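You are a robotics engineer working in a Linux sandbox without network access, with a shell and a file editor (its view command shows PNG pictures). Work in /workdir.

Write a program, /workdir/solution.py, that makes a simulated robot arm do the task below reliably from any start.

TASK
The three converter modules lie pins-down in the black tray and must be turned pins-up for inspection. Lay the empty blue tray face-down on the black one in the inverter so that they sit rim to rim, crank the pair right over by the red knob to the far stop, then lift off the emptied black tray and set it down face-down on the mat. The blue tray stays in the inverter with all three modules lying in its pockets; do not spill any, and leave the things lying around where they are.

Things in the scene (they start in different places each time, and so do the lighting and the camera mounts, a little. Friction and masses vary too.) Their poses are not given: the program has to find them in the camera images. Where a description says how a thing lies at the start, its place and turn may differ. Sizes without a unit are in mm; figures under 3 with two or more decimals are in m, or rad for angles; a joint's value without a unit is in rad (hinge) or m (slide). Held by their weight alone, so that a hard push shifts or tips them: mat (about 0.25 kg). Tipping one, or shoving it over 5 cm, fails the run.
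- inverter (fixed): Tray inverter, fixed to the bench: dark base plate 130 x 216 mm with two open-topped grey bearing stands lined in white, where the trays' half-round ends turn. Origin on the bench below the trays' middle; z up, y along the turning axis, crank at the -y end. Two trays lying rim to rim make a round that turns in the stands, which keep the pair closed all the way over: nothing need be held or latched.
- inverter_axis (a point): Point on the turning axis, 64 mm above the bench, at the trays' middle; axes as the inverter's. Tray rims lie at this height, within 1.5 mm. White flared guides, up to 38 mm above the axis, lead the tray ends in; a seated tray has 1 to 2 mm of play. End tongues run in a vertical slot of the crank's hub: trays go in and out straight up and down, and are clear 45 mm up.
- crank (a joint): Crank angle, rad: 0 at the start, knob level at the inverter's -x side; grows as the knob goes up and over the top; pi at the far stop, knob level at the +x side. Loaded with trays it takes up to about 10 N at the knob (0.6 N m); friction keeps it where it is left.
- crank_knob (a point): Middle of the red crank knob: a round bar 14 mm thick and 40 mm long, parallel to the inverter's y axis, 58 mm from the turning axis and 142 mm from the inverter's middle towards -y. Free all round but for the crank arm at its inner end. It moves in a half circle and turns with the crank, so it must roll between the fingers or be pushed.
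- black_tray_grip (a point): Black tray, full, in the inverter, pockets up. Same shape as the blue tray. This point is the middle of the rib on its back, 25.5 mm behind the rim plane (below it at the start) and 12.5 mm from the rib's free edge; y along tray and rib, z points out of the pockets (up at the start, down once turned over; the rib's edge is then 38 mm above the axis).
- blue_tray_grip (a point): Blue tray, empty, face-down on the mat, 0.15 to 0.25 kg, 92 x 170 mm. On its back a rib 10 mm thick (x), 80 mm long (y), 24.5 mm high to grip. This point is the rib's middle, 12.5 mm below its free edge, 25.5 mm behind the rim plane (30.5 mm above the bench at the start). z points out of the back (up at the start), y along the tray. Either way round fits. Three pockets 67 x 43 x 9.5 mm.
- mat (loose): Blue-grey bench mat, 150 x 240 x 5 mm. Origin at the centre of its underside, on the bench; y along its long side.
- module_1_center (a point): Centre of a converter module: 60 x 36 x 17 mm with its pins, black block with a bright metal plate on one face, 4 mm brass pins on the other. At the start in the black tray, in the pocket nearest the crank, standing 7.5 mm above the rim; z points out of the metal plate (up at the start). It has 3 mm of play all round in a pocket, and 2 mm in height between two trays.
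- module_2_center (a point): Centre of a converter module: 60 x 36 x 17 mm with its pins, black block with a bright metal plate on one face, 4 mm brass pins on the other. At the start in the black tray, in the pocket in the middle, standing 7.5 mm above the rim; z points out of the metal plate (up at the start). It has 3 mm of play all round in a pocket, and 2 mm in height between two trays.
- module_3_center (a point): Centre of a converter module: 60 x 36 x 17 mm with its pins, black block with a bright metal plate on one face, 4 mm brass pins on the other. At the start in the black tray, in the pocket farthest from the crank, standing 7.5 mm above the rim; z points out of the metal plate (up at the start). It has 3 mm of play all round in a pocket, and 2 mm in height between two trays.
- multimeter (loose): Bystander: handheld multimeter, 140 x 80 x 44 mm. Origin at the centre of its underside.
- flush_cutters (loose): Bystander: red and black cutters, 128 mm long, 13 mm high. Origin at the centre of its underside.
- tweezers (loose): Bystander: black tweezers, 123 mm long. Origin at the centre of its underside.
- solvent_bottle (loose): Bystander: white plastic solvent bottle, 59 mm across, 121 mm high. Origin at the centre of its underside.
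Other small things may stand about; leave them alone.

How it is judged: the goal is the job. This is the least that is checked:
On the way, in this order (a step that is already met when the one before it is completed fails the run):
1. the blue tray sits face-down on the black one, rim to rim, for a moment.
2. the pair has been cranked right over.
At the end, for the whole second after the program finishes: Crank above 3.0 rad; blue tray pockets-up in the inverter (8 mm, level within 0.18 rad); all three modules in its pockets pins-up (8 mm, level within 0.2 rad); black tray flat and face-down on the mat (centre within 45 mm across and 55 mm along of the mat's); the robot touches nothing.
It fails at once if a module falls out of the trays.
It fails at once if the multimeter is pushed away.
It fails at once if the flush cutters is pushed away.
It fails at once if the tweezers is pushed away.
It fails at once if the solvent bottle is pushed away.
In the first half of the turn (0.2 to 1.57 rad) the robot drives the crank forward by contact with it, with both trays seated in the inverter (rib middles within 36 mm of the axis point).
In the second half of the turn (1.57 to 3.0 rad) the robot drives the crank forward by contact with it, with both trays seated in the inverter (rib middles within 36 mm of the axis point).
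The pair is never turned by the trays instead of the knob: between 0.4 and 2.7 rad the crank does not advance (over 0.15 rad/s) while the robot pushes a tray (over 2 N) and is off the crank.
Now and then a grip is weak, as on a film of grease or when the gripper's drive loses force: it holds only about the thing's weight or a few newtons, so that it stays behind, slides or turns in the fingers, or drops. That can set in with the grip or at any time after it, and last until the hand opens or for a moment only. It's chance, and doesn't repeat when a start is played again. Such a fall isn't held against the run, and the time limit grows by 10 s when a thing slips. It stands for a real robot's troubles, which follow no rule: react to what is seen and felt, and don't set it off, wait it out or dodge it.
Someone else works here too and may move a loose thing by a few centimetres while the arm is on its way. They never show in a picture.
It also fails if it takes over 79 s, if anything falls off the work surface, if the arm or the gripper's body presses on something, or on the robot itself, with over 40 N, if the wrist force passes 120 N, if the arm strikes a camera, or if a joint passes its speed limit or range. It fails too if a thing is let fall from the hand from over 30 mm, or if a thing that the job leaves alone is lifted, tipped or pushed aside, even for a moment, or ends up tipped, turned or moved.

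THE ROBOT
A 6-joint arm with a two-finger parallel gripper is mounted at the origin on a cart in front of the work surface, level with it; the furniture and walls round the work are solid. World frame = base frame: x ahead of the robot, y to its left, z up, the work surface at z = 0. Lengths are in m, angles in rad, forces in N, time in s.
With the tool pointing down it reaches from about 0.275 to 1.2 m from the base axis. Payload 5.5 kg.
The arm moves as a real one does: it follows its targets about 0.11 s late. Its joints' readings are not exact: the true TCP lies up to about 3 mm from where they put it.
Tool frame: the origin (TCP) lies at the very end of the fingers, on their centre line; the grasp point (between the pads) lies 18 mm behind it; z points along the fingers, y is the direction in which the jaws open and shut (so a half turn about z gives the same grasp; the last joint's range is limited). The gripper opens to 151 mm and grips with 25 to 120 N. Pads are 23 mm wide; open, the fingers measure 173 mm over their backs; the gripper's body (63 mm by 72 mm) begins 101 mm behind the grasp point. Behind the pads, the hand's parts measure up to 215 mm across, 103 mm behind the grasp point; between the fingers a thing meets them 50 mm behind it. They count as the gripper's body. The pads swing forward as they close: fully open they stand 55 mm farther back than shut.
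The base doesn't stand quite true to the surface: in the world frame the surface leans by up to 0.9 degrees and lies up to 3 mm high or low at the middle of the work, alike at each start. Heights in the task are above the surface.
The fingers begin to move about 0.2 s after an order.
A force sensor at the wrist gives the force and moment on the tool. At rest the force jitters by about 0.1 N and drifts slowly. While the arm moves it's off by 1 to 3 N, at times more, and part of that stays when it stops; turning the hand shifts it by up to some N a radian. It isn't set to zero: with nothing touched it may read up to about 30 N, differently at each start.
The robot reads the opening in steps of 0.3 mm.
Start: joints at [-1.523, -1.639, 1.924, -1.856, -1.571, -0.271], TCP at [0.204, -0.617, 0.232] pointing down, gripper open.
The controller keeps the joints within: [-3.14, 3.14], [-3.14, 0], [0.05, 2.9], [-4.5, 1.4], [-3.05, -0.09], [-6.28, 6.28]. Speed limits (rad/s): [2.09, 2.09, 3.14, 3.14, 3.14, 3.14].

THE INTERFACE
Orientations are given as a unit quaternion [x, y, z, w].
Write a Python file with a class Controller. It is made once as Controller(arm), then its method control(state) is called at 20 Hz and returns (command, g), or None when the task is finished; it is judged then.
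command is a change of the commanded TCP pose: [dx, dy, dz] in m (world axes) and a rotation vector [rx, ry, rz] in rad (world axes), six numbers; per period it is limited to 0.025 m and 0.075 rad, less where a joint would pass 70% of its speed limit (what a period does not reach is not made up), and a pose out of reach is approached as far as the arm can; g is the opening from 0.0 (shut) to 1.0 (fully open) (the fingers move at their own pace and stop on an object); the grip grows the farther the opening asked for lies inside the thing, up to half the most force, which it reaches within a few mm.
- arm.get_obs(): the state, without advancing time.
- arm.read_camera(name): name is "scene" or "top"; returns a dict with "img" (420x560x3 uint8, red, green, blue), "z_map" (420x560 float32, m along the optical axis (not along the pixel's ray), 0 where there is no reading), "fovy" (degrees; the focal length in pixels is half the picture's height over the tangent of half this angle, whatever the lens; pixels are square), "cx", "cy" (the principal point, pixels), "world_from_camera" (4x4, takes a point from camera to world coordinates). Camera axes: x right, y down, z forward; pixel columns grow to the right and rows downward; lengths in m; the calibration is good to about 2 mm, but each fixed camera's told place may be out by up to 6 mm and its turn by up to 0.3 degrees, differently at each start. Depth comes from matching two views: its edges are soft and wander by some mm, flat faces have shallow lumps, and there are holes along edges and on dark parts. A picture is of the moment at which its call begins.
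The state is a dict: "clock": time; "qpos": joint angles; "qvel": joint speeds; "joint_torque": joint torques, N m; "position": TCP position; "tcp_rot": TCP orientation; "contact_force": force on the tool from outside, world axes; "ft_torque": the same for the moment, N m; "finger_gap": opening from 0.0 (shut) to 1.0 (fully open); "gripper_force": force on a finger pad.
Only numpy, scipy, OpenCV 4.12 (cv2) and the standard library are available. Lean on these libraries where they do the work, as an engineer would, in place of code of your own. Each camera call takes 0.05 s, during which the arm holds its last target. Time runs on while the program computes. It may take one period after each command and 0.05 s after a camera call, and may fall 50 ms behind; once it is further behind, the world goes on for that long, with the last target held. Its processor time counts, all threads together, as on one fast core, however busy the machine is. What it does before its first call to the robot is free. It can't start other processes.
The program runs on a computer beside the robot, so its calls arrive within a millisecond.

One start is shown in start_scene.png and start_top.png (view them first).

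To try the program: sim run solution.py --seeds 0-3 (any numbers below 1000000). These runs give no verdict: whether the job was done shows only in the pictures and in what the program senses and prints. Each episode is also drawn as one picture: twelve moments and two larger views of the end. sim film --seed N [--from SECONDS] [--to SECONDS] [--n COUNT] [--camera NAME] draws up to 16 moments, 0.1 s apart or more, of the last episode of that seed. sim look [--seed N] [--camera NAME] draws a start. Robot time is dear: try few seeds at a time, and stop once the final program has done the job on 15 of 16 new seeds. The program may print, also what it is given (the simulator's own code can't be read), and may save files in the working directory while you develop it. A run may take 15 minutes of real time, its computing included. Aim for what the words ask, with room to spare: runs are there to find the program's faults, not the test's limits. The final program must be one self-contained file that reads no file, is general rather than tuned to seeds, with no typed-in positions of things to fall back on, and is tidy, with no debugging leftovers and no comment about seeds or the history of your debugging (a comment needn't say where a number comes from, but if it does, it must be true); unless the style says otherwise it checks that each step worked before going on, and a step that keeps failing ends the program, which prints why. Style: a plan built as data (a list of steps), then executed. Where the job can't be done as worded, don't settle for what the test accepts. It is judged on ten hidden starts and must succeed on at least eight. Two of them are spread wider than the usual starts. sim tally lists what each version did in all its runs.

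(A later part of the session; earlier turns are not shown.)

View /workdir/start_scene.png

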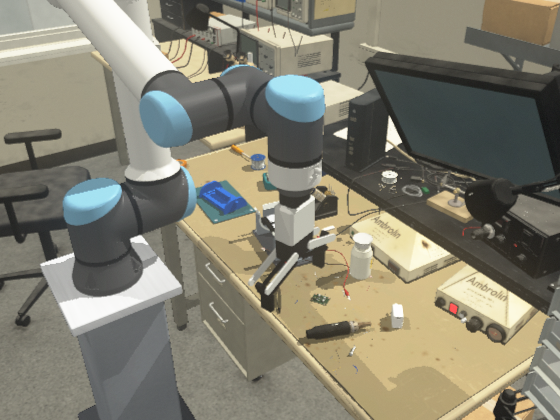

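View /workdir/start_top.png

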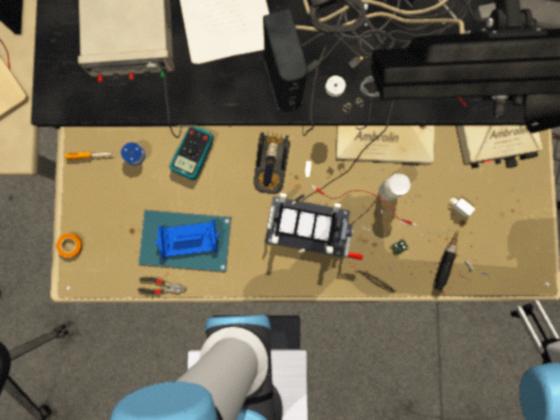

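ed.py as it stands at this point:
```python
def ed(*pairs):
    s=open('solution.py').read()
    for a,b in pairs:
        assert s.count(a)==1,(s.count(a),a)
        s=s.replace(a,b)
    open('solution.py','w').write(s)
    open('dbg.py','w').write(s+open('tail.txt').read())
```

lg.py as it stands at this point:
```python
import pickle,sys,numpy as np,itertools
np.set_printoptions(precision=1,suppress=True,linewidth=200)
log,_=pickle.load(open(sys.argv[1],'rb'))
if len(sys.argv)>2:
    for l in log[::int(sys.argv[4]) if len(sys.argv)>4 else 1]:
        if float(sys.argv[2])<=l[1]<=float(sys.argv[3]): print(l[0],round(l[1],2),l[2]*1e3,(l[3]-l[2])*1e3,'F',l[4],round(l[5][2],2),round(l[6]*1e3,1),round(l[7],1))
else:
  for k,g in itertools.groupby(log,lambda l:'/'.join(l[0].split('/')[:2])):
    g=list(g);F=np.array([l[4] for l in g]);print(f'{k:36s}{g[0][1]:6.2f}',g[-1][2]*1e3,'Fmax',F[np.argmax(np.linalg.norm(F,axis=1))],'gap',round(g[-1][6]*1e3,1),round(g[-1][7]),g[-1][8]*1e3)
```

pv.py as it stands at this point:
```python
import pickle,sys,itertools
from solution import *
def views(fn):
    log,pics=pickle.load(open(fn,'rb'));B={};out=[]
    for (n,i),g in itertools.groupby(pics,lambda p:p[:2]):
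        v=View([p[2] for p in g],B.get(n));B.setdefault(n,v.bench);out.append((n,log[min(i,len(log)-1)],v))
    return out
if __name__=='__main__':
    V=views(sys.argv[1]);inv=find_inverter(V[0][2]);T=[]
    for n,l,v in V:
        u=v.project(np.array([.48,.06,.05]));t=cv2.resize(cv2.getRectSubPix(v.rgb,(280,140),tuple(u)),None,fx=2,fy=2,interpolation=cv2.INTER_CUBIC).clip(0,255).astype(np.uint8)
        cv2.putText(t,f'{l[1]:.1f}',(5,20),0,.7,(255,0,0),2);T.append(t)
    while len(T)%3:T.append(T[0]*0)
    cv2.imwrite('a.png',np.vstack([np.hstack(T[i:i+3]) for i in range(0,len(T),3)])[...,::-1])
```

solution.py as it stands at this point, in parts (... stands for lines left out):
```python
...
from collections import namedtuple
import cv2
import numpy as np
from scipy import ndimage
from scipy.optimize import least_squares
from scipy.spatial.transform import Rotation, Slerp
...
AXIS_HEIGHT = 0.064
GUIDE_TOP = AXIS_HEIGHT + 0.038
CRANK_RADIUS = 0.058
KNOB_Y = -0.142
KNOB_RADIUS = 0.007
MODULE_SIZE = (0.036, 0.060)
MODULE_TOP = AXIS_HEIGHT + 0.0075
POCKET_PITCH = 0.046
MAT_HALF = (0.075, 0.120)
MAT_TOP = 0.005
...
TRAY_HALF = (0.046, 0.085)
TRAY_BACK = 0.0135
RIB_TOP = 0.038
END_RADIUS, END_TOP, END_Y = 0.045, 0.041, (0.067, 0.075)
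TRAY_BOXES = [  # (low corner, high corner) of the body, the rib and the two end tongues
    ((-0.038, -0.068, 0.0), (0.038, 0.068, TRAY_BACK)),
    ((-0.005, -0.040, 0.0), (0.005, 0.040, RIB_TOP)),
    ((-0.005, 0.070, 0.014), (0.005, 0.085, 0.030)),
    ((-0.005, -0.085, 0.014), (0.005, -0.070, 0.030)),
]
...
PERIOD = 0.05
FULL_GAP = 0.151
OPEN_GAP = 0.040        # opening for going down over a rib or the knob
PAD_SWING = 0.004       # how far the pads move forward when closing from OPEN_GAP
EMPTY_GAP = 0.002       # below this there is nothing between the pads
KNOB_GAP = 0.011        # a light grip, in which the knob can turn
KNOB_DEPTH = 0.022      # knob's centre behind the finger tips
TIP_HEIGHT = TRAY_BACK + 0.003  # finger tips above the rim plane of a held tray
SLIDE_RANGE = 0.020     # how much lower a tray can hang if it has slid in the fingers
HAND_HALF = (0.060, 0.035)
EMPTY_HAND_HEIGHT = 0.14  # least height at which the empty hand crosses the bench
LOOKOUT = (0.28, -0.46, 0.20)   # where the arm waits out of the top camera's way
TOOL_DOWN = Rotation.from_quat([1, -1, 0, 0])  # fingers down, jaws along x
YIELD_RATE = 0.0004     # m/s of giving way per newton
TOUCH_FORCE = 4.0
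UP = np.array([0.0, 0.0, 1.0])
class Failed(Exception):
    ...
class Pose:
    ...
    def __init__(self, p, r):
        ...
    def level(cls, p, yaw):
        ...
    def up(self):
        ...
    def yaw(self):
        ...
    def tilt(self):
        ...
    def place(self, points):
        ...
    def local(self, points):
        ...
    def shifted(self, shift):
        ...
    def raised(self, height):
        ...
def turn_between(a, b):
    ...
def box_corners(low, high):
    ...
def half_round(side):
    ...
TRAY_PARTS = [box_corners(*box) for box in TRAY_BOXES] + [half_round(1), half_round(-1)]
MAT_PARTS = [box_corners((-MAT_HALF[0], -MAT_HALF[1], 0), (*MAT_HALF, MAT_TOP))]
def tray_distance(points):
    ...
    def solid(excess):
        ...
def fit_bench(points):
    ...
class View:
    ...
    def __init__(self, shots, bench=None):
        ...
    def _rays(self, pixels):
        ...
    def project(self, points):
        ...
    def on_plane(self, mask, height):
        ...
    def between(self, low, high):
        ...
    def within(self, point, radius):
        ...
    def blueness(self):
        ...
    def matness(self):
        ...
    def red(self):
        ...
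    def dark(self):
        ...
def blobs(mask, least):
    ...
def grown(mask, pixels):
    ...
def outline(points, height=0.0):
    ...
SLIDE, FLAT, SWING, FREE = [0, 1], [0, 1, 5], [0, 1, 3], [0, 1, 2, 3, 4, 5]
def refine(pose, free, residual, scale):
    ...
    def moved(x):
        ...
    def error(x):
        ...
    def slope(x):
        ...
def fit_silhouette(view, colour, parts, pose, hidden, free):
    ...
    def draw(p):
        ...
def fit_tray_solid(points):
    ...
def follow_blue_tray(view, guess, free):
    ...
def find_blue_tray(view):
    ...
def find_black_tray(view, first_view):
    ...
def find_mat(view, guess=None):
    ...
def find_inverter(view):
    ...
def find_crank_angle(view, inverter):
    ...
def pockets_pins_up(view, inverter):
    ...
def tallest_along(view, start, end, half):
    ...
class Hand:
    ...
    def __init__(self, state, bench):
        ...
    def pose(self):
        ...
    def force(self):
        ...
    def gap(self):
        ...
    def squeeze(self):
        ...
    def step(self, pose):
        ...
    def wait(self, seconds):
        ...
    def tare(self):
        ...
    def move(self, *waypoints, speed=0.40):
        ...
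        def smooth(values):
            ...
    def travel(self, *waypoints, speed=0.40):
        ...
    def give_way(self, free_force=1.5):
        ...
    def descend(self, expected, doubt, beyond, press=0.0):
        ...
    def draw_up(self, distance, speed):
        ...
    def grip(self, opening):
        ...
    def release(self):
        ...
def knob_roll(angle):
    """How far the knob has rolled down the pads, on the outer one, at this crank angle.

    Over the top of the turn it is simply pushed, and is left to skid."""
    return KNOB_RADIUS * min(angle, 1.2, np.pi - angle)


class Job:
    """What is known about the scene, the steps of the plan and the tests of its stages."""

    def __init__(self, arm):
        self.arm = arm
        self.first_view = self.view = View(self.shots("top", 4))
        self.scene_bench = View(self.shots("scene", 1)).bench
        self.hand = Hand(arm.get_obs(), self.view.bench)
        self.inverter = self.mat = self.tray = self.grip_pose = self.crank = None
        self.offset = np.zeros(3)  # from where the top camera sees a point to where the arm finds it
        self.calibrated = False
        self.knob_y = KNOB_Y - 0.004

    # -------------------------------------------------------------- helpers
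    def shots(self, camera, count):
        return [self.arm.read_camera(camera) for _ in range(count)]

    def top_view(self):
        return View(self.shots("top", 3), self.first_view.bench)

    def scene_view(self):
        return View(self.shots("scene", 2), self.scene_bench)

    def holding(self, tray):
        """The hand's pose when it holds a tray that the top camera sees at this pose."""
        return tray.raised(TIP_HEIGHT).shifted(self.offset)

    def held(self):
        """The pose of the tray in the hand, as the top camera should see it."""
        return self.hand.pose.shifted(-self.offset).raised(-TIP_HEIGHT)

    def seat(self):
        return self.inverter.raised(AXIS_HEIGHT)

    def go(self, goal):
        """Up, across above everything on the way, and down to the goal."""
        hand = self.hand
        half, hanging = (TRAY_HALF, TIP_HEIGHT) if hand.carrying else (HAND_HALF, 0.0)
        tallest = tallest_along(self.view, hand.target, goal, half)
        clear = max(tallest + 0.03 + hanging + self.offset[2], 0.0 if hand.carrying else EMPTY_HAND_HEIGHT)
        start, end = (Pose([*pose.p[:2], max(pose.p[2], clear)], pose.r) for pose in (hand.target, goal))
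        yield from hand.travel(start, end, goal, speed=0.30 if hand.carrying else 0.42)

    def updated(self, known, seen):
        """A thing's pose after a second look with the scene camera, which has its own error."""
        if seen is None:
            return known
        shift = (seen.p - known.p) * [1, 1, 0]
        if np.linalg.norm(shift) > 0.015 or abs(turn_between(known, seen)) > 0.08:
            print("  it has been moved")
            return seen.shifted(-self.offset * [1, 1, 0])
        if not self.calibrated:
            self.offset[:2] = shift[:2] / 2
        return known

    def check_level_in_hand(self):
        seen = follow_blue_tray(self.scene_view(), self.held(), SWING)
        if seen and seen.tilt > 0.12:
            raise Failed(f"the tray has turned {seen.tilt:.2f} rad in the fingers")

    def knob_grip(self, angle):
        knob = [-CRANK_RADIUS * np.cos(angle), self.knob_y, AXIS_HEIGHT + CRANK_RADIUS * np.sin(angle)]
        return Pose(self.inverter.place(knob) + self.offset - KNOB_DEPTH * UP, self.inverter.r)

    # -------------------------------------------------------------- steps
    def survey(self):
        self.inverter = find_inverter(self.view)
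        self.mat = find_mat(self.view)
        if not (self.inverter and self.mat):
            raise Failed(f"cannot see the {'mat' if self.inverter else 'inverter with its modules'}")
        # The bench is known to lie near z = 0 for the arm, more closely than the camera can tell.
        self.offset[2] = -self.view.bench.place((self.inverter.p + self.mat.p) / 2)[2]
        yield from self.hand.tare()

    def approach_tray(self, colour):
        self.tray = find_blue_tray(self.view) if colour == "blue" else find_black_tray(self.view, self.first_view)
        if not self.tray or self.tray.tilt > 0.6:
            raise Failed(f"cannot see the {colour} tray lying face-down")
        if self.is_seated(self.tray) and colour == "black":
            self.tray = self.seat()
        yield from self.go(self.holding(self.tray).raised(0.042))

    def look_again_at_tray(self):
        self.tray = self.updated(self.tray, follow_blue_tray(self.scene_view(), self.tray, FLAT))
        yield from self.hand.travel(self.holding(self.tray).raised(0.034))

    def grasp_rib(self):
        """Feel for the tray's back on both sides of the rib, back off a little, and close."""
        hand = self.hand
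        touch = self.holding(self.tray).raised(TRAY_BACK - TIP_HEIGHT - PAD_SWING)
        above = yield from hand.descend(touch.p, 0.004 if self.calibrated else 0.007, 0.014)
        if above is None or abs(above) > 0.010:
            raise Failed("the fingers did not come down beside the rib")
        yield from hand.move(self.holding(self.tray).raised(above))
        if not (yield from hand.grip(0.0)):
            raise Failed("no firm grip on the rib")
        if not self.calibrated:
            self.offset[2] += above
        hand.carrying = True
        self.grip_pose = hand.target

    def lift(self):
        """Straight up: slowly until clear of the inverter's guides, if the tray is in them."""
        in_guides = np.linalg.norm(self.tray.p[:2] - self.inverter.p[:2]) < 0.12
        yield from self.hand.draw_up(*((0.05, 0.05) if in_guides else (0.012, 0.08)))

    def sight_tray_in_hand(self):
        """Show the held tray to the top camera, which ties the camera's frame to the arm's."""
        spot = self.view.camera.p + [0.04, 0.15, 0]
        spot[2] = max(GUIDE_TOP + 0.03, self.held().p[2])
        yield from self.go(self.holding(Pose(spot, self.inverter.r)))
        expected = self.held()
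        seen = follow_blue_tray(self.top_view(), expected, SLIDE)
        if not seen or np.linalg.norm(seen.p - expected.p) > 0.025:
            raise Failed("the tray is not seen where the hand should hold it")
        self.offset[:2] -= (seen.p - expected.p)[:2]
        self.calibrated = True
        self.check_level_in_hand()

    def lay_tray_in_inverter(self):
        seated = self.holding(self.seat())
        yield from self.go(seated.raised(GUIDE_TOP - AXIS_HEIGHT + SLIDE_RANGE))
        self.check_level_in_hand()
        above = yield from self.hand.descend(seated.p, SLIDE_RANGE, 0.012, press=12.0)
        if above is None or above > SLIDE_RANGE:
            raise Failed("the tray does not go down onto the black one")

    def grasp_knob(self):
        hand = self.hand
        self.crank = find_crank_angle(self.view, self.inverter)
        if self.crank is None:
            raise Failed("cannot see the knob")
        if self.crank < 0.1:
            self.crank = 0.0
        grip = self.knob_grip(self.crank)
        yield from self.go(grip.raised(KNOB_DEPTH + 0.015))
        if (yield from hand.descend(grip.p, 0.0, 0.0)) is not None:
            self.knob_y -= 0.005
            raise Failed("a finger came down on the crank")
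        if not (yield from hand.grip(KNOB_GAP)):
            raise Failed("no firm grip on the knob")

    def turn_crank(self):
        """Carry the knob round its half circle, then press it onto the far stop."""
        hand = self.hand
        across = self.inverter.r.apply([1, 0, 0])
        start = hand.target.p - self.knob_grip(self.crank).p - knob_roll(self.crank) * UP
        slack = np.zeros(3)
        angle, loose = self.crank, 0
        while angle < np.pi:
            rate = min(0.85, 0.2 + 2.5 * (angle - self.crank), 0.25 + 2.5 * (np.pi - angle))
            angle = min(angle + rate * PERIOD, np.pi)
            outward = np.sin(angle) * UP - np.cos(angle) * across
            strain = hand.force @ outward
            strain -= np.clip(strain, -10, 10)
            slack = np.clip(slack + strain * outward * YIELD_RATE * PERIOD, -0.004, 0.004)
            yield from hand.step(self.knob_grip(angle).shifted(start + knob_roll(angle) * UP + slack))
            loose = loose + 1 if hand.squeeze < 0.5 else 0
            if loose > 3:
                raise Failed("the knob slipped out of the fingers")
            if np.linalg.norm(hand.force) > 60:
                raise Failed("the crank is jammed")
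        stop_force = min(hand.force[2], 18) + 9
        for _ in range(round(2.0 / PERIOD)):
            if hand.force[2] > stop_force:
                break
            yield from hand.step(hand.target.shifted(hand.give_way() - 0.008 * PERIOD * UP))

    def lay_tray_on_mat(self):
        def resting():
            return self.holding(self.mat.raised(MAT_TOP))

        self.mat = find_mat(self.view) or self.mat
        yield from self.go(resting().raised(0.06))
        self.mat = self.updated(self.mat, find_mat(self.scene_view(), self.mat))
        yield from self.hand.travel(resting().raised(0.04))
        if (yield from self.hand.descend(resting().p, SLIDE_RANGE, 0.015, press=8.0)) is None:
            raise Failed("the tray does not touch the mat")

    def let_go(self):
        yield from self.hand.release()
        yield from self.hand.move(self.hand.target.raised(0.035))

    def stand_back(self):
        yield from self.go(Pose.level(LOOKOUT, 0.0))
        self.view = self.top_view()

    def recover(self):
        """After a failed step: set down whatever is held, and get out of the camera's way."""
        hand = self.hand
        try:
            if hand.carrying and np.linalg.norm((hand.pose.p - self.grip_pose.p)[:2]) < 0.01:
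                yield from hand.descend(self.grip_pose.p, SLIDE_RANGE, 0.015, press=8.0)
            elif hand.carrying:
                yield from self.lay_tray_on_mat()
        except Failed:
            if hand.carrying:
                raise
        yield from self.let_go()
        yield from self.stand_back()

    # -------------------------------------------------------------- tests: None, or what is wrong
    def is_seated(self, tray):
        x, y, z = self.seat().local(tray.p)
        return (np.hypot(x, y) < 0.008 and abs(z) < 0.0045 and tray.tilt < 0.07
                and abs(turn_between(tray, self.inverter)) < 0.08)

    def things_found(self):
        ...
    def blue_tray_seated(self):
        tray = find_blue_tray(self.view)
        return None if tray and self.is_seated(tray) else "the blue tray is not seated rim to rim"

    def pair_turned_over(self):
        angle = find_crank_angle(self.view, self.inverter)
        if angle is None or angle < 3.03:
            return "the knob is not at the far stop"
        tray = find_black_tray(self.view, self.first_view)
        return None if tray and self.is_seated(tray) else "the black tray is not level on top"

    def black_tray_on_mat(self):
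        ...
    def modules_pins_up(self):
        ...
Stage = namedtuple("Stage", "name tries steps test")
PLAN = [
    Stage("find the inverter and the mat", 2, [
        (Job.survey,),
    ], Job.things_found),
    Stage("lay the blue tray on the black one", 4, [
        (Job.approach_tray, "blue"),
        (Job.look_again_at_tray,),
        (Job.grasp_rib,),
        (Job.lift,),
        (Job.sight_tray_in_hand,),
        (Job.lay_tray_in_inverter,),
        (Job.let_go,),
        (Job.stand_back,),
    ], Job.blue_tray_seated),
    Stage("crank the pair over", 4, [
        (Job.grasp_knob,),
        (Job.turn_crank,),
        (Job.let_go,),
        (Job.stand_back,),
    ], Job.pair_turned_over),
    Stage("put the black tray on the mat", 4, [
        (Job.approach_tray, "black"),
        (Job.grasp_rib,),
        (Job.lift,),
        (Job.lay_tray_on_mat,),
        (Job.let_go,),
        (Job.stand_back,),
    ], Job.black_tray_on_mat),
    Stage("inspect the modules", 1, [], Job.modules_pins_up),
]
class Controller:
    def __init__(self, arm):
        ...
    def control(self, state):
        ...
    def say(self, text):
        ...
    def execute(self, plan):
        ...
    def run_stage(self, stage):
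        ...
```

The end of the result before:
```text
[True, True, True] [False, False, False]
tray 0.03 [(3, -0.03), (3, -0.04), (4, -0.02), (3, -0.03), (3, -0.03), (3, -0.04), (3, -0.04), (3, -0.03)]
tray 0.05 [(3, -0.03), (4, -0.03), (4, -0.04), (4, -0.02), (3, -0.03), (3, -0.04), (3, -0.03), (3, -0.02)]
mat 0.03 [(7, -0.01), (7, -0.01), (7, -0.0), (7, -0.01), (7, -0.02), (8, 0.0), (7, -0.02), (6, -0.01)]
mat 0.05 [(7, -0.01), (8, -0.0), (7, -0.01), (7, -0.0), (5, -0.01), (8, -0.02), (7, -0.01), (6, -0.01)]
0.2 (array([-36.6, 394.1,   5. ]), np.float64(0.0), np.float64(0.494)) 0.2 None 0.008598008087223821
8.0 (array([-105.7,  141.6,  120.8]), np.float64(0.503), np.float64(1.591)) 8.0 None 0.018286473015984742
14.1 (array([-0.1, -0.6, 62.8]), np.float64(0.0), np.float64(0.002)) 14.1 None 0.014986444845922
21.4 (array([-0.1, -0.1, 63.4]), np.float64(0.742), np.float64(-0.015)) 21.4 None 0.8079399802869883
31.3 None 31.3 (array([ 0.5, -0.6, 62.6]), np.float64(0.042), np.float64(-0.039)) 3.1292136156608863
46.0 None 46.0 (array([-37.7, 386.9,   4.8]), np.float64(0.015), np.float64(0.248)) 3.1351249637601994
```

```bash
cd /workdir; cat > e2.py <<'E'
from ed import ed
ed(("""    def is_seated(self, tray):
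        x, y, z = self.seat().local(tray.p)
        return (np.hypot(x, y) < 0.008 and abs(z) < 0.0045 and tray.tilt < 0.07
                and abs(turn_between(tray, self.inverter)) < 0.08)
""","""    def is_seated(self, tray, colour):
        coarse = 2 if colour == "black" else 1  # black gives poorer depth and no clear outline
        x, y, z = self.seat().local(tray.p)
        return (np.hypot(x, y) < 0.008 and -0.006 < z < 0.003 * coarse and tray.tilt < 0.05 * coarse
                and abs(turn_between(tray, self.inverter)) < 0.06 * coarse)
"""),
('if self.is_seated(self.tray) and colour == "black":','if self.is_seated(self.tray, colour):'),
('self.is_seated(tray) else "the blue','self.is_seated(tray, "blue") else "the blue'),
('self.is_seated(tray) else "the black','self.is_seated(tray, "black") else "the black'),
)
E
python3 e2.py; rm d/r_*; sim run dbg.py --seeds 1-4; for f in d/r_*; do echo $f; python3 lg.py $f | grep -E "descend|grip|crank|draw|release"; done
```

```text
seed 1: ran (44.26 s, 0.16 s of it while the program computed)
  peaks (forces smoothed over 0.04 s; joint_speed as a share of its limit): {'wrist_N': 31.75, 'joint_speed': 0.52}
  printed:
      0.3 s  find the inverter and the mat: done
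     16.1 s  lay the blue tray on the black one: done
     27.0 s  crank the pair over: done
     42.8 s  put the black tray on the mat: done
     42.8 s  inspect the modules: done
     42.8 s  the job is done
    d/r_513_106.pkl offset [ 0.0043 -0.0035  0.0049]
seed 2: ran (42.08 s, 0.07 s of it while the program computed)
  peaks (forces smoothed over 0.04 s; joint_speed as a share of its limit): {'wrist_N': 24.47, 'joint_speed': 0.6}
  printed:
      0.3 s  find the inverter and the mat: done
     15.5 s  lay the blue tray on the black one: done
     25.6 s  crank the pair over: done
     40.5 s  put the black tray on the mat: done
     40.5 s  inspect the modules: done
     40.5 s  the job is done
    d/r_412_178.pkl offset [-0.0032  0.0009 -0.0059]
seed 3: ran (44.75 s)
  peaks (forces smoothed over 0.04 s; joint_speed as a share of its limit): {'wrist_N': 50.47, 'joint_speed': 0.51}
  printed:
      0.3 s  find the inverter and the mat: done
     14.2 s  lay the blue tray on the black one: done
     24.6 s  crank the pair over: the black tray is not level on top
     30.8 s  crank the pair over: the black tray is not level on top
     37.1 s  crank the pair over: the black tray is not level on top
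     43.3 s  crank the pair over: the black tray is not level on top
     43.3 s  giving up: could not crank the pair over
    d/r_406_178.pkl offset [ 0.001  0.002 -0.   ]
seed 4: ran (52.41 s, 0.06 s of it while the program computed)
  peaks (forces smoothed over 0.04 s; joint_speed as a share of its limit): {'wrist_N': 31.22, 'joint_speed': 0.55}
  printed:
      0.3 s  find the inverter and the mat: done
     16.7 s  lay the blue tray on the black one: done
     27.3 s  crank the pair over: done
     32.7 s  lift: the tray slipped out of the fingers
     35.2 s  put the black tray on the mat: the black tray is not flat on the mat
     50.9 s  put the black tray on the mat: done
     50.9 s  inspect the modules: done
     50.9 s  the job is done
    d/r_499_66.pkl offset [0.0062 0.0005 0.0089]
seed 1 drawn, picture: /workdir/pics/film_12_1.png
seed 2 drawn, picture: /workdir/pics/film_12_2.png
seed 3 drawn, picture: /workdir/pics/film_12_3.png
seed 4 drawn, picture: /workdir/pics/film_12_4.png
4 run
d/r_406_178.pkl
grasp_rib/descend                     3.75 [518.9 232.4  14.4] Fmax [-0.7 -0.3  5.1] gap 40.0 3 [-1.1  1.6 -2.5]
grasp_rib/grip                        5.50 [519.7 232.5  22.1] Fmax [-1.1 -0.2 10. ] gap 5.6 62 [-1.1  1.6 -2.5]
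lift/draw_up                          6.05 [518.6 232.3  24.3] Fmax [-0.7 -0.2  9.8] gap 5.6 61 [-1.1  1.6 -0. ]
lay_tray_in_inverter/descend          9.25 [ 408.3 -176.4   97.2] Fmax [-0.8  2.  10.3] gap 5.6 63 [ 1.  2. -0.]
let_go/release                       12.25 [ 408.3 -176.4   97.2] Fmax [-0.6  1.9 10.3] gap 27.9 0 [ 1.  2. -0.]
grasp_knob/descend                   15.80 [ 357.  -324.8   45.6] Fmax [0.3 0.1 1.9] gap 40.0 0 [ 1.  2. -0.]
grasp_knob/grip                      17.00 [ 353.5 -325.    41. ] Fmax [-39.9  13.2  42.2] gap 12.1 33 [ 1.  2. -0.]
turn_crank                           17.90 [ 469.5 -320.3   41.7] Fmax [-13.4  -1.4  18.6] gap 11.8 36 [ 1.  2. -0.]
let_go/release                       22.30 [ 469.6 -320.4   41.5] Fmax [-8.8  7.  31.5] gap 26.2 0 [ 1.  2. -0.]
grasp_knob/descend                   26.35 [ 472.8 -319.2   45.6] Fmax [-0.5 -0.2 -0.5] gap 40.0 0 [ 1.  2. -0.]
grasp_knob/grip                      27.55 [ 469.6 -319.4   40.8] Fmax [-38.4   8.9  40.6] gap 12.1 33 [ 1.  2. -0.]
turn_crank                           28.40 [ 469.6 -319.4   40.6] Fmax [-0.1  0.8  6.8] gap 12.1 34 [ 1.  2. -0.]
let_go/release                       28.55 [ 469.7 -319.5   40.5] Fmax [-5.9  7.6 22.1] gap 26.2 0 [ 1.  2. -0.]
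grasp_knob/descend                   32.60 [ 472.8 -319.2   45.6] Fmax [0.4 0.6 0. ] gap 40.0 0 [ 1.  2. -0.]
grasp_knob/grip                      33.80 [ 469.5 -319.4   40.9] Fmax [-40.1  10.8  45.6] gap 12.1 33 [ 1.  2. -0.]
turn_crank                           34.65 [ 469.6 -319.4   40.8] Fmax [-0.8  1.4  9.7] gap 12.1 34 [ 1.  2. -0.]
let_go/release                       34.80 [ 469.6 -319.5   40.7] Fmax [-6.4  8.1 24.1] gap 26.2 0 [ 1.  2. -0.]
grasp_knob/descend                   38.85 [ 472.8 -319.2   45.6] Fmax [ 0.4 -0.2  0.8] gap 40.0 0 [ 1.  2. -0.]
grasp_knob/grip                      40.05 [ 469.5 -319.4   40.9] Fmax [-40.2  10.9  46. ] gap 12.1 33 [ 1.  2. -0.]
turn_crank                           40.90 [ 469.6 -319.4   40.8] Fmax [-0.6  1.6 10.3] gap 12.1 34 [ 1.  2. -0.]
let_go/release                       41.05 [ 469.6 -319.5   40.7] Fmax [-6.4  8.1 24.7] gap 26.2 0 [ 1.  2. -0.]
d/r_412_178.pkl
grasp_rib/descend                     3.90 [419.7 241.4   9.2] Fmax [-0.9 -0.2  6.7] gap 40.0 4 [-3.8  2.8 -6.9]
grasp_rib/grip                        5.80 [420.5 241.6  16.8] Fmax [-0.1 -0.2  9.1] gap 5.6 62 [-3.8  2.8 -6.9]
lift/draw_up                          6.35 [419.3 241.4  19. ] Fmax [-0.2 -0.   9.2] gap 5.6 61 [-3.8  2.8 -5.9]
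lay_tray_in_inverter/descend          9.50 [ 409.1 -177.6   74.8] Fmax [-1.9  2.2 12. ] gap 5.6 63 [-3.2  0.9 -5.9]
let_go/release                       13.45 [ 409.1 -177.6   74.8] Fmax [-1.3  1.2 11. ] gap 27.9 0 [-3.2  0.9 -5.9]
grasp_knob/descend                   17.10 [ 326.  -310.9   39.8] Fmax [0.1 0.3 1.9] gap 40.0 0 [-3.2  0.9 -5.9]
grasp_knob/grip                      18.30 [ 325.7 -310.8   34.9] Fmax [-7.7  8.7 19.1] gap 12.1 36 [-3.2  0.9 -5.9]
turn_crank                           18.90 [ 439.7 -331.5   35.4] Fmax [-14.7   5.3  19.1] gap 11.8 39 [-3.2  0.9 -5.9]
let_go/release                       23.30 [ 439.7 -331.6   35.1] Fmax [-7.2  6.5 24.9] gap 26.2 0 [-3.2  0.9 -5.9]
grasp_rib/descend                    27.30 [ 409.1 -177.6   67.4] Fmax [ 1.  -0.3  4. ] gap 40.0 2 [-3.2  0.9 -5.9]
grasp_rib/grip                       29.40 [ 409.3 -177.8   75. ] Fmax [-1.2  1.4  9.2] gap 5.6 62 [-3.2  0.9 -5.9]
lift/draw_up                         29.95 [ 408.7 -177.2  119.1] Fmax [-1.3  1.4  9.2] gap 5.6 61 [-3.2  0.9 -5.9]
lay_tray_on_mat/descend              33.80 [416.8 246.7  17.1] Fmax [-2.8 -0.6 14.5] gap 5.6 62 [-3.2  0.9 -5.9]
let_go/release                       37.00 [416.8 246.7  17.1] Fmax [-0.9 -0.2  7.4] gap 27.9 0 [-3.2  0.9 -5.9]
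d/r_499_66.pkl
grasp_rib/descend                     3.85 [477.3 284.2  23.1] Fmax [-3.9 -1.6 12.7] gap 40.0 6 [-2.4 -0.5  7.3]
grasp_rib/grip                        5.70 [477.9 284.3  30.8] Fmax [-1.8 -0.6 11.6] gap 5.6 62 [-2.4 -0.5  7.3]
lift/draw_up                          6.25 [476.7 284.1  34. ] Fmax [-1.9 -0.8 11.5] gap 5.6 61 [-2.4 -0.5  8.9]
lay_tray_in_inverter/descend          9.95 [505.8 -66.1  88.2] Fmax [-3.2  2.1 13.5] gap 5.6 63 [6.2 0.5 8.9]
let_go/release                       14.05 [505.8 -66.   88.2] Fmax [-1.4  0.8 10.5] gap 27.9 0 [6.2 0.5 8.9]
grasp_knob/descend                   18.65 [ 421.9 -198.9   54.6] Fmax [-0.1 -0.3  1.9] gap 40.0 0 [6.2 0.5 8.9]
grasp_knob/grip                      19.85 [ 422.2 -199.    49.7] Fmax [0.4 3.8 6.4] gap 12.1 34 [6.2 0.5 8.9]
turn_crank                           20.35 [ 536.2 -220.4   50.7] Fmax [-15.5   7.5  22.3] gap 11.8 37 [6.2 0.5 8.9]
let_go/release                       24.75 [ 536.3 -220.5   50.7] Fmax [-11.5   8.   31.4] gap 26.2 0 [6.2 0.5 8.9]
grasp_rib/descend                    29.35 [506.  -66.2  81.2] Fmax [0.6 0.  4.7] gap 40.0 2 [6.2 0.5 8.9]
grasp_rib/grip                       31.55 [506.2 -66.3  88.9] Fmax [-1.6  0.8  9.4] gap 5.6 62 [6.2 0.5 8.9]
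lift/draw_up                         32.10 [505.6 -66.  108. ] Fmax [-10.    1.4   0. ] gap 3.1 0 [6.2 0.5 8.9]
grasp_rib/descend                    37.35 [505.9 -66.1  81.6] Fmax [ 0.1 -0.   4.2] gap 40.0 2 [6.2 0.5 8.9]
grasp_rib/grip                       39.50 [506.2 -66.3  89.3] Fmax [-2.5  1.  10.6] gap 5.6 62 [6.2 0.5 8.9]
lift/draw_up                         40.05 [505.4 -65.9 132. ] Fmax [-2.3  0.9 10.3] gap 5.3 61 [6.2 0.5 8.9]
lay_tray_on_mat/descend              44.00 [497.9 257.5  32.1] Fmax [-5.  -1.1 19.4] gap 5.3 62 [6.2 0.5 8.9]
let_go/release                       47.25 [497.9 257.5  32.1] Fmax [-0.2 -0.3  7. ] gap 27.9 0 [6.2 0.5 8.9]
d/r_513_106.pkl
grasp_rib/descend                     3.75 [503.5 241.   19.4] Fmax [-3.  -1.2  9.8] gap 40.0 5 [ 2.6 -3.4  4.3]
grasp_rib/grip                        5.70 [504.1 241.1  27.1] Fmax [-8.4 -0.8  9.7] gap 5.6 62 [ 2.6 -3.4  4.3]
lift/draw_up                          6.25 [502.8 240.9  29.2] Fmax [1.6 0.2 6.7] gap 5.6 61 [ 2.6 -3.4  4.9]
lay_tray_in_inverter/descend          9.70 [ 517.9 -110.2   85.6] Fmax [-2.8  2.  12.5] gap 5.6 63 [ 4.3 -3.5  4.9]
let_go/release                       13.60 [ 517.9 -110.2   85.6] Fmax [-1.4  1.  10.7] gap 27.9 0 [ 4.3 -3.5  4.9]
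grasp_knob/descend                   17.96 [ 490.9 -264.9   50.5] Fmax [0.2 0.1 2.1] gap 40.0 0 [ 4.3 -3.5  4.9]
grasp_knob/grip                      19.16 [ 489.1 -265.2   45.8] Fmax [-24.    5.7  31.2] gap 12.1 35 [ 4.3 -3.5  4.9]
turn_crank                           19.96 [ 602.9 -242.4   46. ] Fmax [-14.8  -0.9  17.2] gap 11.8 40 [ 4.3 -3.5  4.9]
let_go/release                       24.41 [ 602.9 -242.5   45.8] Fmax [-7.9  3.  25.3] gap 26.2 0 [ 4.3 -3.5  4.9]
grasp_rib/descend                    29.11 [ 518.2 -110.3   77.7] Fmax [-1.1  1.3 11.1] gap 40.0 6 [ 4.3 -3.5  4.9]
grasp_rib/grip                       31.26 [ 518.1 -110.4   85.3] Fmax [-1.3  0.6  8.5] gap 5.6 61 [ 4.3 -3.5  4.9]
lift/draw_up                         31.81 [ 517.4 -110.   129.5] Fmax [-1.1  0.4  7.8] gap 5.6 61 [ 4.3 -3.5  4.9]
lay_tray_on_mat/descend              35.86 [486.2 212.   26.8] Fmax [-2.4  0.1 14.3] gap 5.6 62 [ 4.3 -3.5  4.9]
let_go/release                       39.16 [486.2 212.   26.8] Fmax [-0.   0.2  8.6] gap 27.9 0 [ 4.3 -3.5  4.9]
```

```bash
cd /workdir; cat > t6.py <<'E'
from pv import *
import glob
np.set_printoptions(precision=1,suppress=True,linewidth=200)
T=[]
for fn in sorted(glob.glob('d/r_*')):
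  V=views(fn);f=V[0][2];inv=find_inverter(f)
  for n,l,v in V:
    if n=='top' and l[1]>22 and l[1]<36:
        t=find_black_tray(v,f);print(fn,round(l[1],1),t and (inv.local(t.p)*1e3,round(t.tilt,3),round(t.yaw-inv.yaw,3)),find_crank_angle(v,inv))
        new = ~f.dark() | (v.height > f.height + 0.006)
        m=v.dark() & new & v.between(.0105,.19)&v.valid & (v.matness() < 0.7)
        u=v.project(inv.p+[0,0,.07]).astype(int);sl=np.s_[u[1]-35:u[1]+35,u[0]-55:u[0]+55]
        h=cv2.applyColorMap(np.clip(v.height[sl]/.12*255,0,255).astype(np.uint8)*v.valid[sl],cv2.COLORMAP_TURBO)[...,::-1]
        T.append(cv2.resize(np.hstack([v.rgb[sl].astype(np.uint8),np.dstack([m[sl]*255]*3).astype(np.uint8),h]),None,fx=4,fy=4,interpolation=cv2.INTER_NEAREST))
cv2.imwrite('a.png',np.vstack(T)[...,::-1])
E
python3 t6.py; python3 lg.py d/r_406_178.pkl 6 12.3 3;  python3 lg.py d/r_499_66.pkl 32 33; python3 lg.py d/r_513_106.pkl 19.9 24.5 4
```

View /workdir/a.png

```text
d/r_406_178.pkl 24.6 None 3.141592653589793
d/r_406_178.pkl 30.8 None 3.141592653589793
d/r_412_178.pkl 25.6 (array([ 0.4, -1.1, 61.4]), np.float64(0.056), np.float64(0.026)) 3.1365489757329215
d/r_499_66.pkl 27.3 (array([ 1.7, -0.9, 62.4]), np.float64(0.036), np.float64(0.022)) 3.1221869823176416
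d/r_499_66.pkl 35.2 (array([ 1.7,  0.1, 62.5]), np.float64(0.047), np.float64(0.009)) 3.137840625788279
d/r_513_106.pkl 27.0 (array([ 3. , -1. , 62.7]), np.float64(0.063), np.float64(0.0)) 3.141592653589793
lift/draw_up 6.05 [519.7 232.5  22.1] [-0.8 -0.1  0.3] F [-0.7 -0.2  9.8] 0.0 5.6 61.9
lift/draw_up 6.2 [518.8 232.3  22.9] [0.1 0.  6.7] F [-0.2 -0.4 -2.6] 0.02 5.6 61.1
sight_tray_in_hand/go/travel/move 6.35 [518.5 232.3  29.9] [0.3 0.1 9.2] F [-0.3  0.6 -2.1] 0.02 5.6 61.1
sight_tray_in_hand/go/travel/move 6.5 [518.5 232.3  40. ] [ 0.4  0.1 21. ] F [-0.3 -0.1 -3.1] 0.03 5.6 61.1
sight_tray_in_hand/go/travel/move 6.65 [518.1 231.5  62. ] [-4.7 -9.7 26.7] F [ 0.8  2.  -2.8] 0.01 5.6 61.1
sight_tray_in_hand/go/travel/move 6.8 [512.7 220.   88.4] [-14.7 -27.7  18. ] F [ 1.3  1.7 -1.5] 0.02 5.6 61.1
sight_tray_in_hand/go/travel/move 6.95 [497.5 190.6 106.5] [-19.3 -36.4  13.4] F [ 0.3  1.2 -2.1] 0.02 5.6 61.1
sight_tray_in_hand/go/travel/move 7.1 [477.9 153.2 120.2] [-19.6 -37.1  13.1] F [ 1.   0.6 -2.2] 0.02 5.6 61.1
sight_tray_in_hand/go/travel/move 7.25 [458.3 115.3 133.6] [-16.2 -30.3  10.6] F [-0.1 -0.7 -1.6] 0.03 5.6 61.1
sight_tray_in_hand/go/travel/move 7.4 [442.8  85.8 143.9] [ -7.  -13.    4.6] F [-1.1 -1.7 -1.8] 0.04 5.6 61.1
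sight_tray_in_hand/go/travel/wait 7.55 [436.5  74.  148. ] [-0.7 -1.2  0.4] F [-0.3 -1.1 -1.9] 0.03 5.6 61.1
lay_tray_in_inverter/go/travel/move 7.7 [435.8  72.9 148.3] [-0.2 -2.5  0.1] F [-0.  -0.2 -1.9] 0.03 5.6 61.1
lay_tray_in_inverter/go/travel/move 8.1 [435.2  68.7 148.2] [ -2.1 -20.5  -0.4] F [ 0.3  1.9 -1.8] 0.02 5.6 61.1
lay_tray_in_inverter/go/travel/move 8.25 [432.8  45.9 147.6] [ -4.4 -39.8  -0.9] F [-0.5  2.7 -1.9] 0.02 5.6 61.1
lay_tray_in_inverter/go/travel/move 8.4 [428.4   5.1 146.5] [ -5.1 -43.7  -1. ] F [-0.5 -1.1 -1.1] 0.02 5.6 61.1
lay_tray_in_inverter/go/travel/move 8.55 [423.5 -39.4 145.3] [ -5.2 -43.9  -1.1] F [ 0.7 -0.1 -2.1] 0.02 5.6 61.1
lay_tray_in_inverter/go/travel/move 8.7 [418.5 -84.1 144.1] [ -5.2 -43.9  -1. ] F [ 0.1  0.2 -1.8] 0.03 5.6 61.1
lay_tray_in_inverter/go/travel/move 8.85 [ 413.5 -128.4  142.7] [ -4.2 -34.9  -2.2] F [-0.5 -1.  -1.8] 0.03 5.6 61.1
lay_tray_in_inverter/go/travel/move 9.0 [ 409.6 -162.   140.4] [ -1.7 -14.2  -1.9] F [ 0.5 -2.7 -2.1] 0.03 5.6 61.1
lay_tray_in_inverter/go/travel/wait 9.15 [ 407.9 -174.9  138.6] [-0.  -1.3 -0.1] F [ 0.  -1.3 -2.1] 0.03 5.6 61.1
lay_tray_in_inverter/descend/tare 9.4 [ 407.8 -176.1  138.3] [ 0.1 -0.1  0.2] F [-0.2 -0.1 -1.9] 0.02 5.6 61.1
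lay_tray_in_inverter/descend 9.55 [ 407.9 -176.2  137.6] [ 0.  -0.  -4.4] F [ 0.  -0.   0.8] 0.02 5.6 61.1
lay_tray_in_inverter/descend 9.7 [ 407.8 -176.1  132.9] [ 0.1 -0.1 -4.9] F [-0.1 -0.1  0.1] 0.03 5.6 61.1
lay_tray_in_inverter/descend 9.85 [ 407.8 -176.1  127.7] [ 0.1 -0.1 -5. ] F [ 0.2 -0.1  0.1] 0.02 5.6 61.1
lay_tray_in_inverter/descend 10.0 [ 407.8 -176.1  122.4] [ 0.1 -0.1 -5. ] F [ 0.1  0.1 -0.3] 0.02 5.6 61.1
lay_tray_in_inverter/descend 10.15 [ 407.8 -176.1  117.2] [ 0.1 -0.1 -5. ] F [ 0.1  0.1 -0.1] 0.03 5.6 61.1
lay_tray_in_inverter/descend 10.3 [ 407.8 -176.1  111.9] [ 0.1 -0.1 -5. ] F [-0.1 -0.2  0.2] 0.02 5.6 61.1
lay_tray_in_inverter/descend 10.45 [ 407.8 -176.1  106.7] [ 0.1 -0.1 -5. ] F [-0.3  0.1 -0.1] 0.02 5.6 61.1
lay_tray_in_inverter/descend 10.6 [ 407.8 -176.1  101.5] [ 0.1 -0.1 -2.5] F [ 0.2  0.1 -0.5] 0.02 5.6 61.1
lay_tray_in_inverter/descend 10.75 [ 407.9 -176.2   99. ] [-0.   0.  -0.3] F [0.  0.9 4.1] 0.01 5.6 61.7
lay_tray_in_inverter/descend 10.9 [ 408.  -176.4   98.8] [-0.2  0.2 -0.5] F [-0.4  0.8  5.1] -0.01 5.6 61.9
lay_tray_in_inverter/descend 11.05 [ 408.1 -176.4   98.6] [-0.2  0.2 -0.6] F [-0.3  1.2  6. ] -0.0 5.6 62.0
lay_tray_in_inverter/descend 11.2 [ 408.1 -176.4   98.3] [-0.2  0.3 -0.7] F [-0.3  1.7  7. ] -0.0 5.6 62.1
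lay_tray_in_inverter/descend 11.35 [ 408.2 -176.5   98. ] [-0.3  0.3 -0.7] F [-0.5  1.7  7.6] -0.01 5.6 62.3
lay_tray_in_inverter/descend 11.5 [ 408.2 -176.5   97.8] [-0.3  0.4 -0.7] F [-0.6  2.   8.3] -0.01 5.6 62.4
lay_tray_in_inverter/descend 11.65 [ 408.2 -176.5   97.6] [-0.4  0.4 -0.7] F [-0.6  2.   8.9] -0.02 5.6 62.5
lay_tray_in_inverter/descend 11.8 [ 408.3 -176.5   97.5] [-0.4  0.5 -0.7] F [-0.7  2.1  9.3] -0.02 5.6 62.6
lay_tray_in_inverter/descend 11.95 [ 408.3 -176.5   97.3] [-0.4  0.5 -0.8] F [-0.5  2.2  9.7] -0.02 5.6 62.6
lay_tray_in_inverter/descend 12.1 [ 408.3 -176.4   97.2] [-0.5  0.5 -0.8] F [-0.8  2.  10.3] -0.02 5.6 62.7
let_go/release 12.25 [ 408.3 -176.4   97.1] [0. 0. 0.] F [-0.6  1.9 10.3] -0.02 5.6 62.7
grasp_rib/grip 32.0 [506.2 -66.3  88.9] [-0.6  0.3 -0.6] F [-1.8  1.   8.2] 0.18 5.6 61.3
grasp_rib/grip 32.05 [506.2 -66.3  88.9] [-0.6  0.3 -0.6] F [-1.6  0.8  9.4] 0.18 5.6 61.6
lift/draw_up 32.1 [506.2 -66.3  88.9] [-0.6  0.3  0.4] F [-1.5  1.   9.4] 0.18 5.6 61.6
lift/draw_up 32.15 [506.2 -66.3  88.9] [-0.6  0.3  1.8] F [ 0.3 -0.1  4.9] 0.21 5.6 61.4
lift/draw_up 32.2 [505.9 -66.1  89. ] [-0.3  0.1  3.9] F [-0.3  0.3 -1.3] 0.08 8.2 27.7
lift/draw_up 32.25 [505.5 -65.9  89.6] [ 0.1 -0.1  5.8] F [ 0.3 -0.1 -2.8] 0.05 8.2 26.9
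lift/draw_up 32.3 [505.5 -65.9  91.1] [ 0.2 -0.1  6.9] F [ 1.  -0.1 -2.5] 0.05 8.2 25.7
lift/draw_up 32.35 [505.5 -65.9  93.2] [ 0.2 -0.1  7.3] F [ 1.  -0.1 -1.7] 0.05 8.2 24.1
lift/draw_up 32.4 [505.5 -65.9  95.5] [ 0.1 -0.1  7.4] F [ 0.6  0.1 -1.7] 0.05 8.2 22.5
lift/draw_up 32.45 [505.5 -65.9  98. ] [ 0.1 -0.1  7.5] F [-0.   0.3 -2. ] 0.06 8.2 20.9
lift/draw_up 32.5 [505.5 -65.9 100.5] [ 0.1 -0.1  7.5] F [-0.6 -0.2 -1.6] 0.08 8.2 19.4
lift/draw_up 32.55 [505.5 -65.9 103. ] [ 0.1 -0.1  7.5] F [-0.5 -0.1 -1.5] 0.09 7.3 24.4
lift/draw_up 32.6 [505.5 -65.9 105.5] [ 0.1 -0.1  7.5] F [-0.8 -0.2 -1.1] 0.09 6.8 26.4
lift/draw_up 32.65 [505.6 -66.  108. ] [-0.2 -0.   5.4] F [-10.    1.4   0. ] 0.1 3.1 0.0
recover/let_go/release 32.7 [505.7 -66.  110.6] [0. 0. 0.] F [ 0.4 -0.   1.3] 0.08 0.0 0.0
recover/let_go/release 32.75 [505.7 -66.1 112.1] [-0.   0.1 -1.6] F [0.1 0.2 2. ] 0.08 0.0 0.0
recover/let_go/release 32.8 [505.9 -66.2 112. ] [-0.2  0.1 -1.5] F [0.1 0.2 0.7] 0.08 0.0 0.0
recover/let_go/release 32.85 [505.8 -66.1 111.2] [-0.1  0.  -0.7] F [-0.5  0.2 -0.2] 0.09 -0.0 0.0
recover/let_go/release 32.9 [505.7 -66.  110.8] [ 0.  -0.  -0.2] F [-0.5 -0.1 -0.2] 0.08 0.0 0.0
recover/let_go/release 32.95 [505.7 -66.  110.6] [ 0.  -0.  -0.1] F [-0.2 -0.2  0. ] 0.09 6.5 0.0
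recover/let_go/release 33.0 [505.7 -66.  110.6] [ 0. -0. -0.] F [-0.2 -0.1  0.2] 0.08 14.4 0.0
grasp_knob/grip 19.91 [ 489.1 -265.2   45.8] [-0.4  0.4 -0.4] F [ 1.5 -2.7  1.4] -0.18 12.1 35.4
turn_crank 20.11 [ 489.  -265.2   46.4] [-0.2  0.4  2.1] F [ 3.6 -4.  -4.6] -0.17 12.1 34.9
turn_crank 20.31 [ 489.  -265.1   49.6] [0.2 0.3 3.9] F [  5.6  -6.1 -10.8] -0.16 12.1 34.2
turn_crank 20.51 [ 489.5 -264.9   55.2] [1.  0.4 6.2] F [  6.4  -5.7 -10.9] -0.1 12.1 33.7
turn_crank 20.71 [ 491.2 -264.5   63.9] [2.4 0.7 7.9] F [  5.4  -6.6 -11.9] -0.07 12.1 33.0
turn_crank 20.91 [ 494.7 -263.7   74.1] [3.6 0.9 7.5] F [  4.3  -7.3 -12.7] -0.06 11.8 32.1
turn_crank 21.11 [ 499.6 -262.7   83.6] [4.7 1.1 6.8] F [  4.2  -7.4 -13.3] -0.04 11.8 31.2
turn_crank 21.31 [ 505.8 -261.4   92.1] [5.7 1.4 6.1] F [  2.   -8.3 -12.8] -0.02 11.8 30.5
turn_crank 21.51 [ 513.1 -260.    99.5] [6.6 1.6 5.1] F [ -0.8  -8.7 -11.4] -0.0 11.8 29.9
turn_crank 21.71 [ 521.4 -258.3  105.6] [7.3 1.8 3.5] F [-3.8 -8.5 -7.1] 0.01 11.8 29.5
turn_crank 21.91 [ 530.4 -256.6  109.8] [7.6 2.1 1.5] F [-13.6  -3.5  11.8] -0.03 11.8 31.2
turn_crank 22.11 [ 540.2 -254.8  112.2] [ 7.4  2.3 -0.1] F [-11.2  -3.2  12.9] -0.05 11.8 31.1
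turn_crank 22.31 [ 549.9 -252.8  112.5] [ 7.3  2.3 -1.5] F [-8.  -4.5  7. ] -0.05 11.8 30.3
turn_crank 22.51 [ 559.5 -250.8  110.9] [ 6.9  2.3 -2.7] F [-7.6 -4.1  7.7] -0.06 11.8 30.3
turn_crank 22.71 [ 568.5 -248.9  107.1] [ 6.6  2.2 -4.6] F [-7.  -6.1  6.2] -0.08 11.8 31.0
turn_crank 22.91 [ 577.  -247.2  101.3] [ 5.8  2.1 -5.8] F [-5.8 -5.5  7.6] -0.09 11.8 32.2
turn_crank 23.11 [ 584.7 -245.7   94.1] [ 4.8  2.  -6.8] F [-5.3 -5.6  7.4] -0.1 11.8 33.3
turn_crank 23.31 [ 591.2 -244.5   85.6] [ 3.7  1.9 -7.7] F [-4.2 -6.   8.7] -0.11 11.8 34.5
turn_crank 23.51 [ 596.4 -243.4   76.2] [ 2.5  1.7 -8.4] F [-3.1 -6.   8.7] -0.11 11.8 35.8
turn_crank 23.71 [ 600.2 -242.7   65.9] [ 1.2  1.5 -8.6] F [-2.4 -6.   9. ] -0.13 11.8 37.1
turn_crank 23.91 [ 602.2 -242.3   56.1] [-0.   1.3 -6.2] F [-1.6 -6.1  8.6] -0.13 11.8 38.3
turn_crank 24.11 [ 602.8 -242.2   49.6] [-0.5  1.2 -3.8] F [-1.6 -5.9  9.4] -0.14 11.8 39.2
turn_crank 24.31 [ 602.9 -242.4   46.4] [-0.7  0.9 -2.2] F [-1.1 -4.7  9.8] -0.15 11.8 39.6
```

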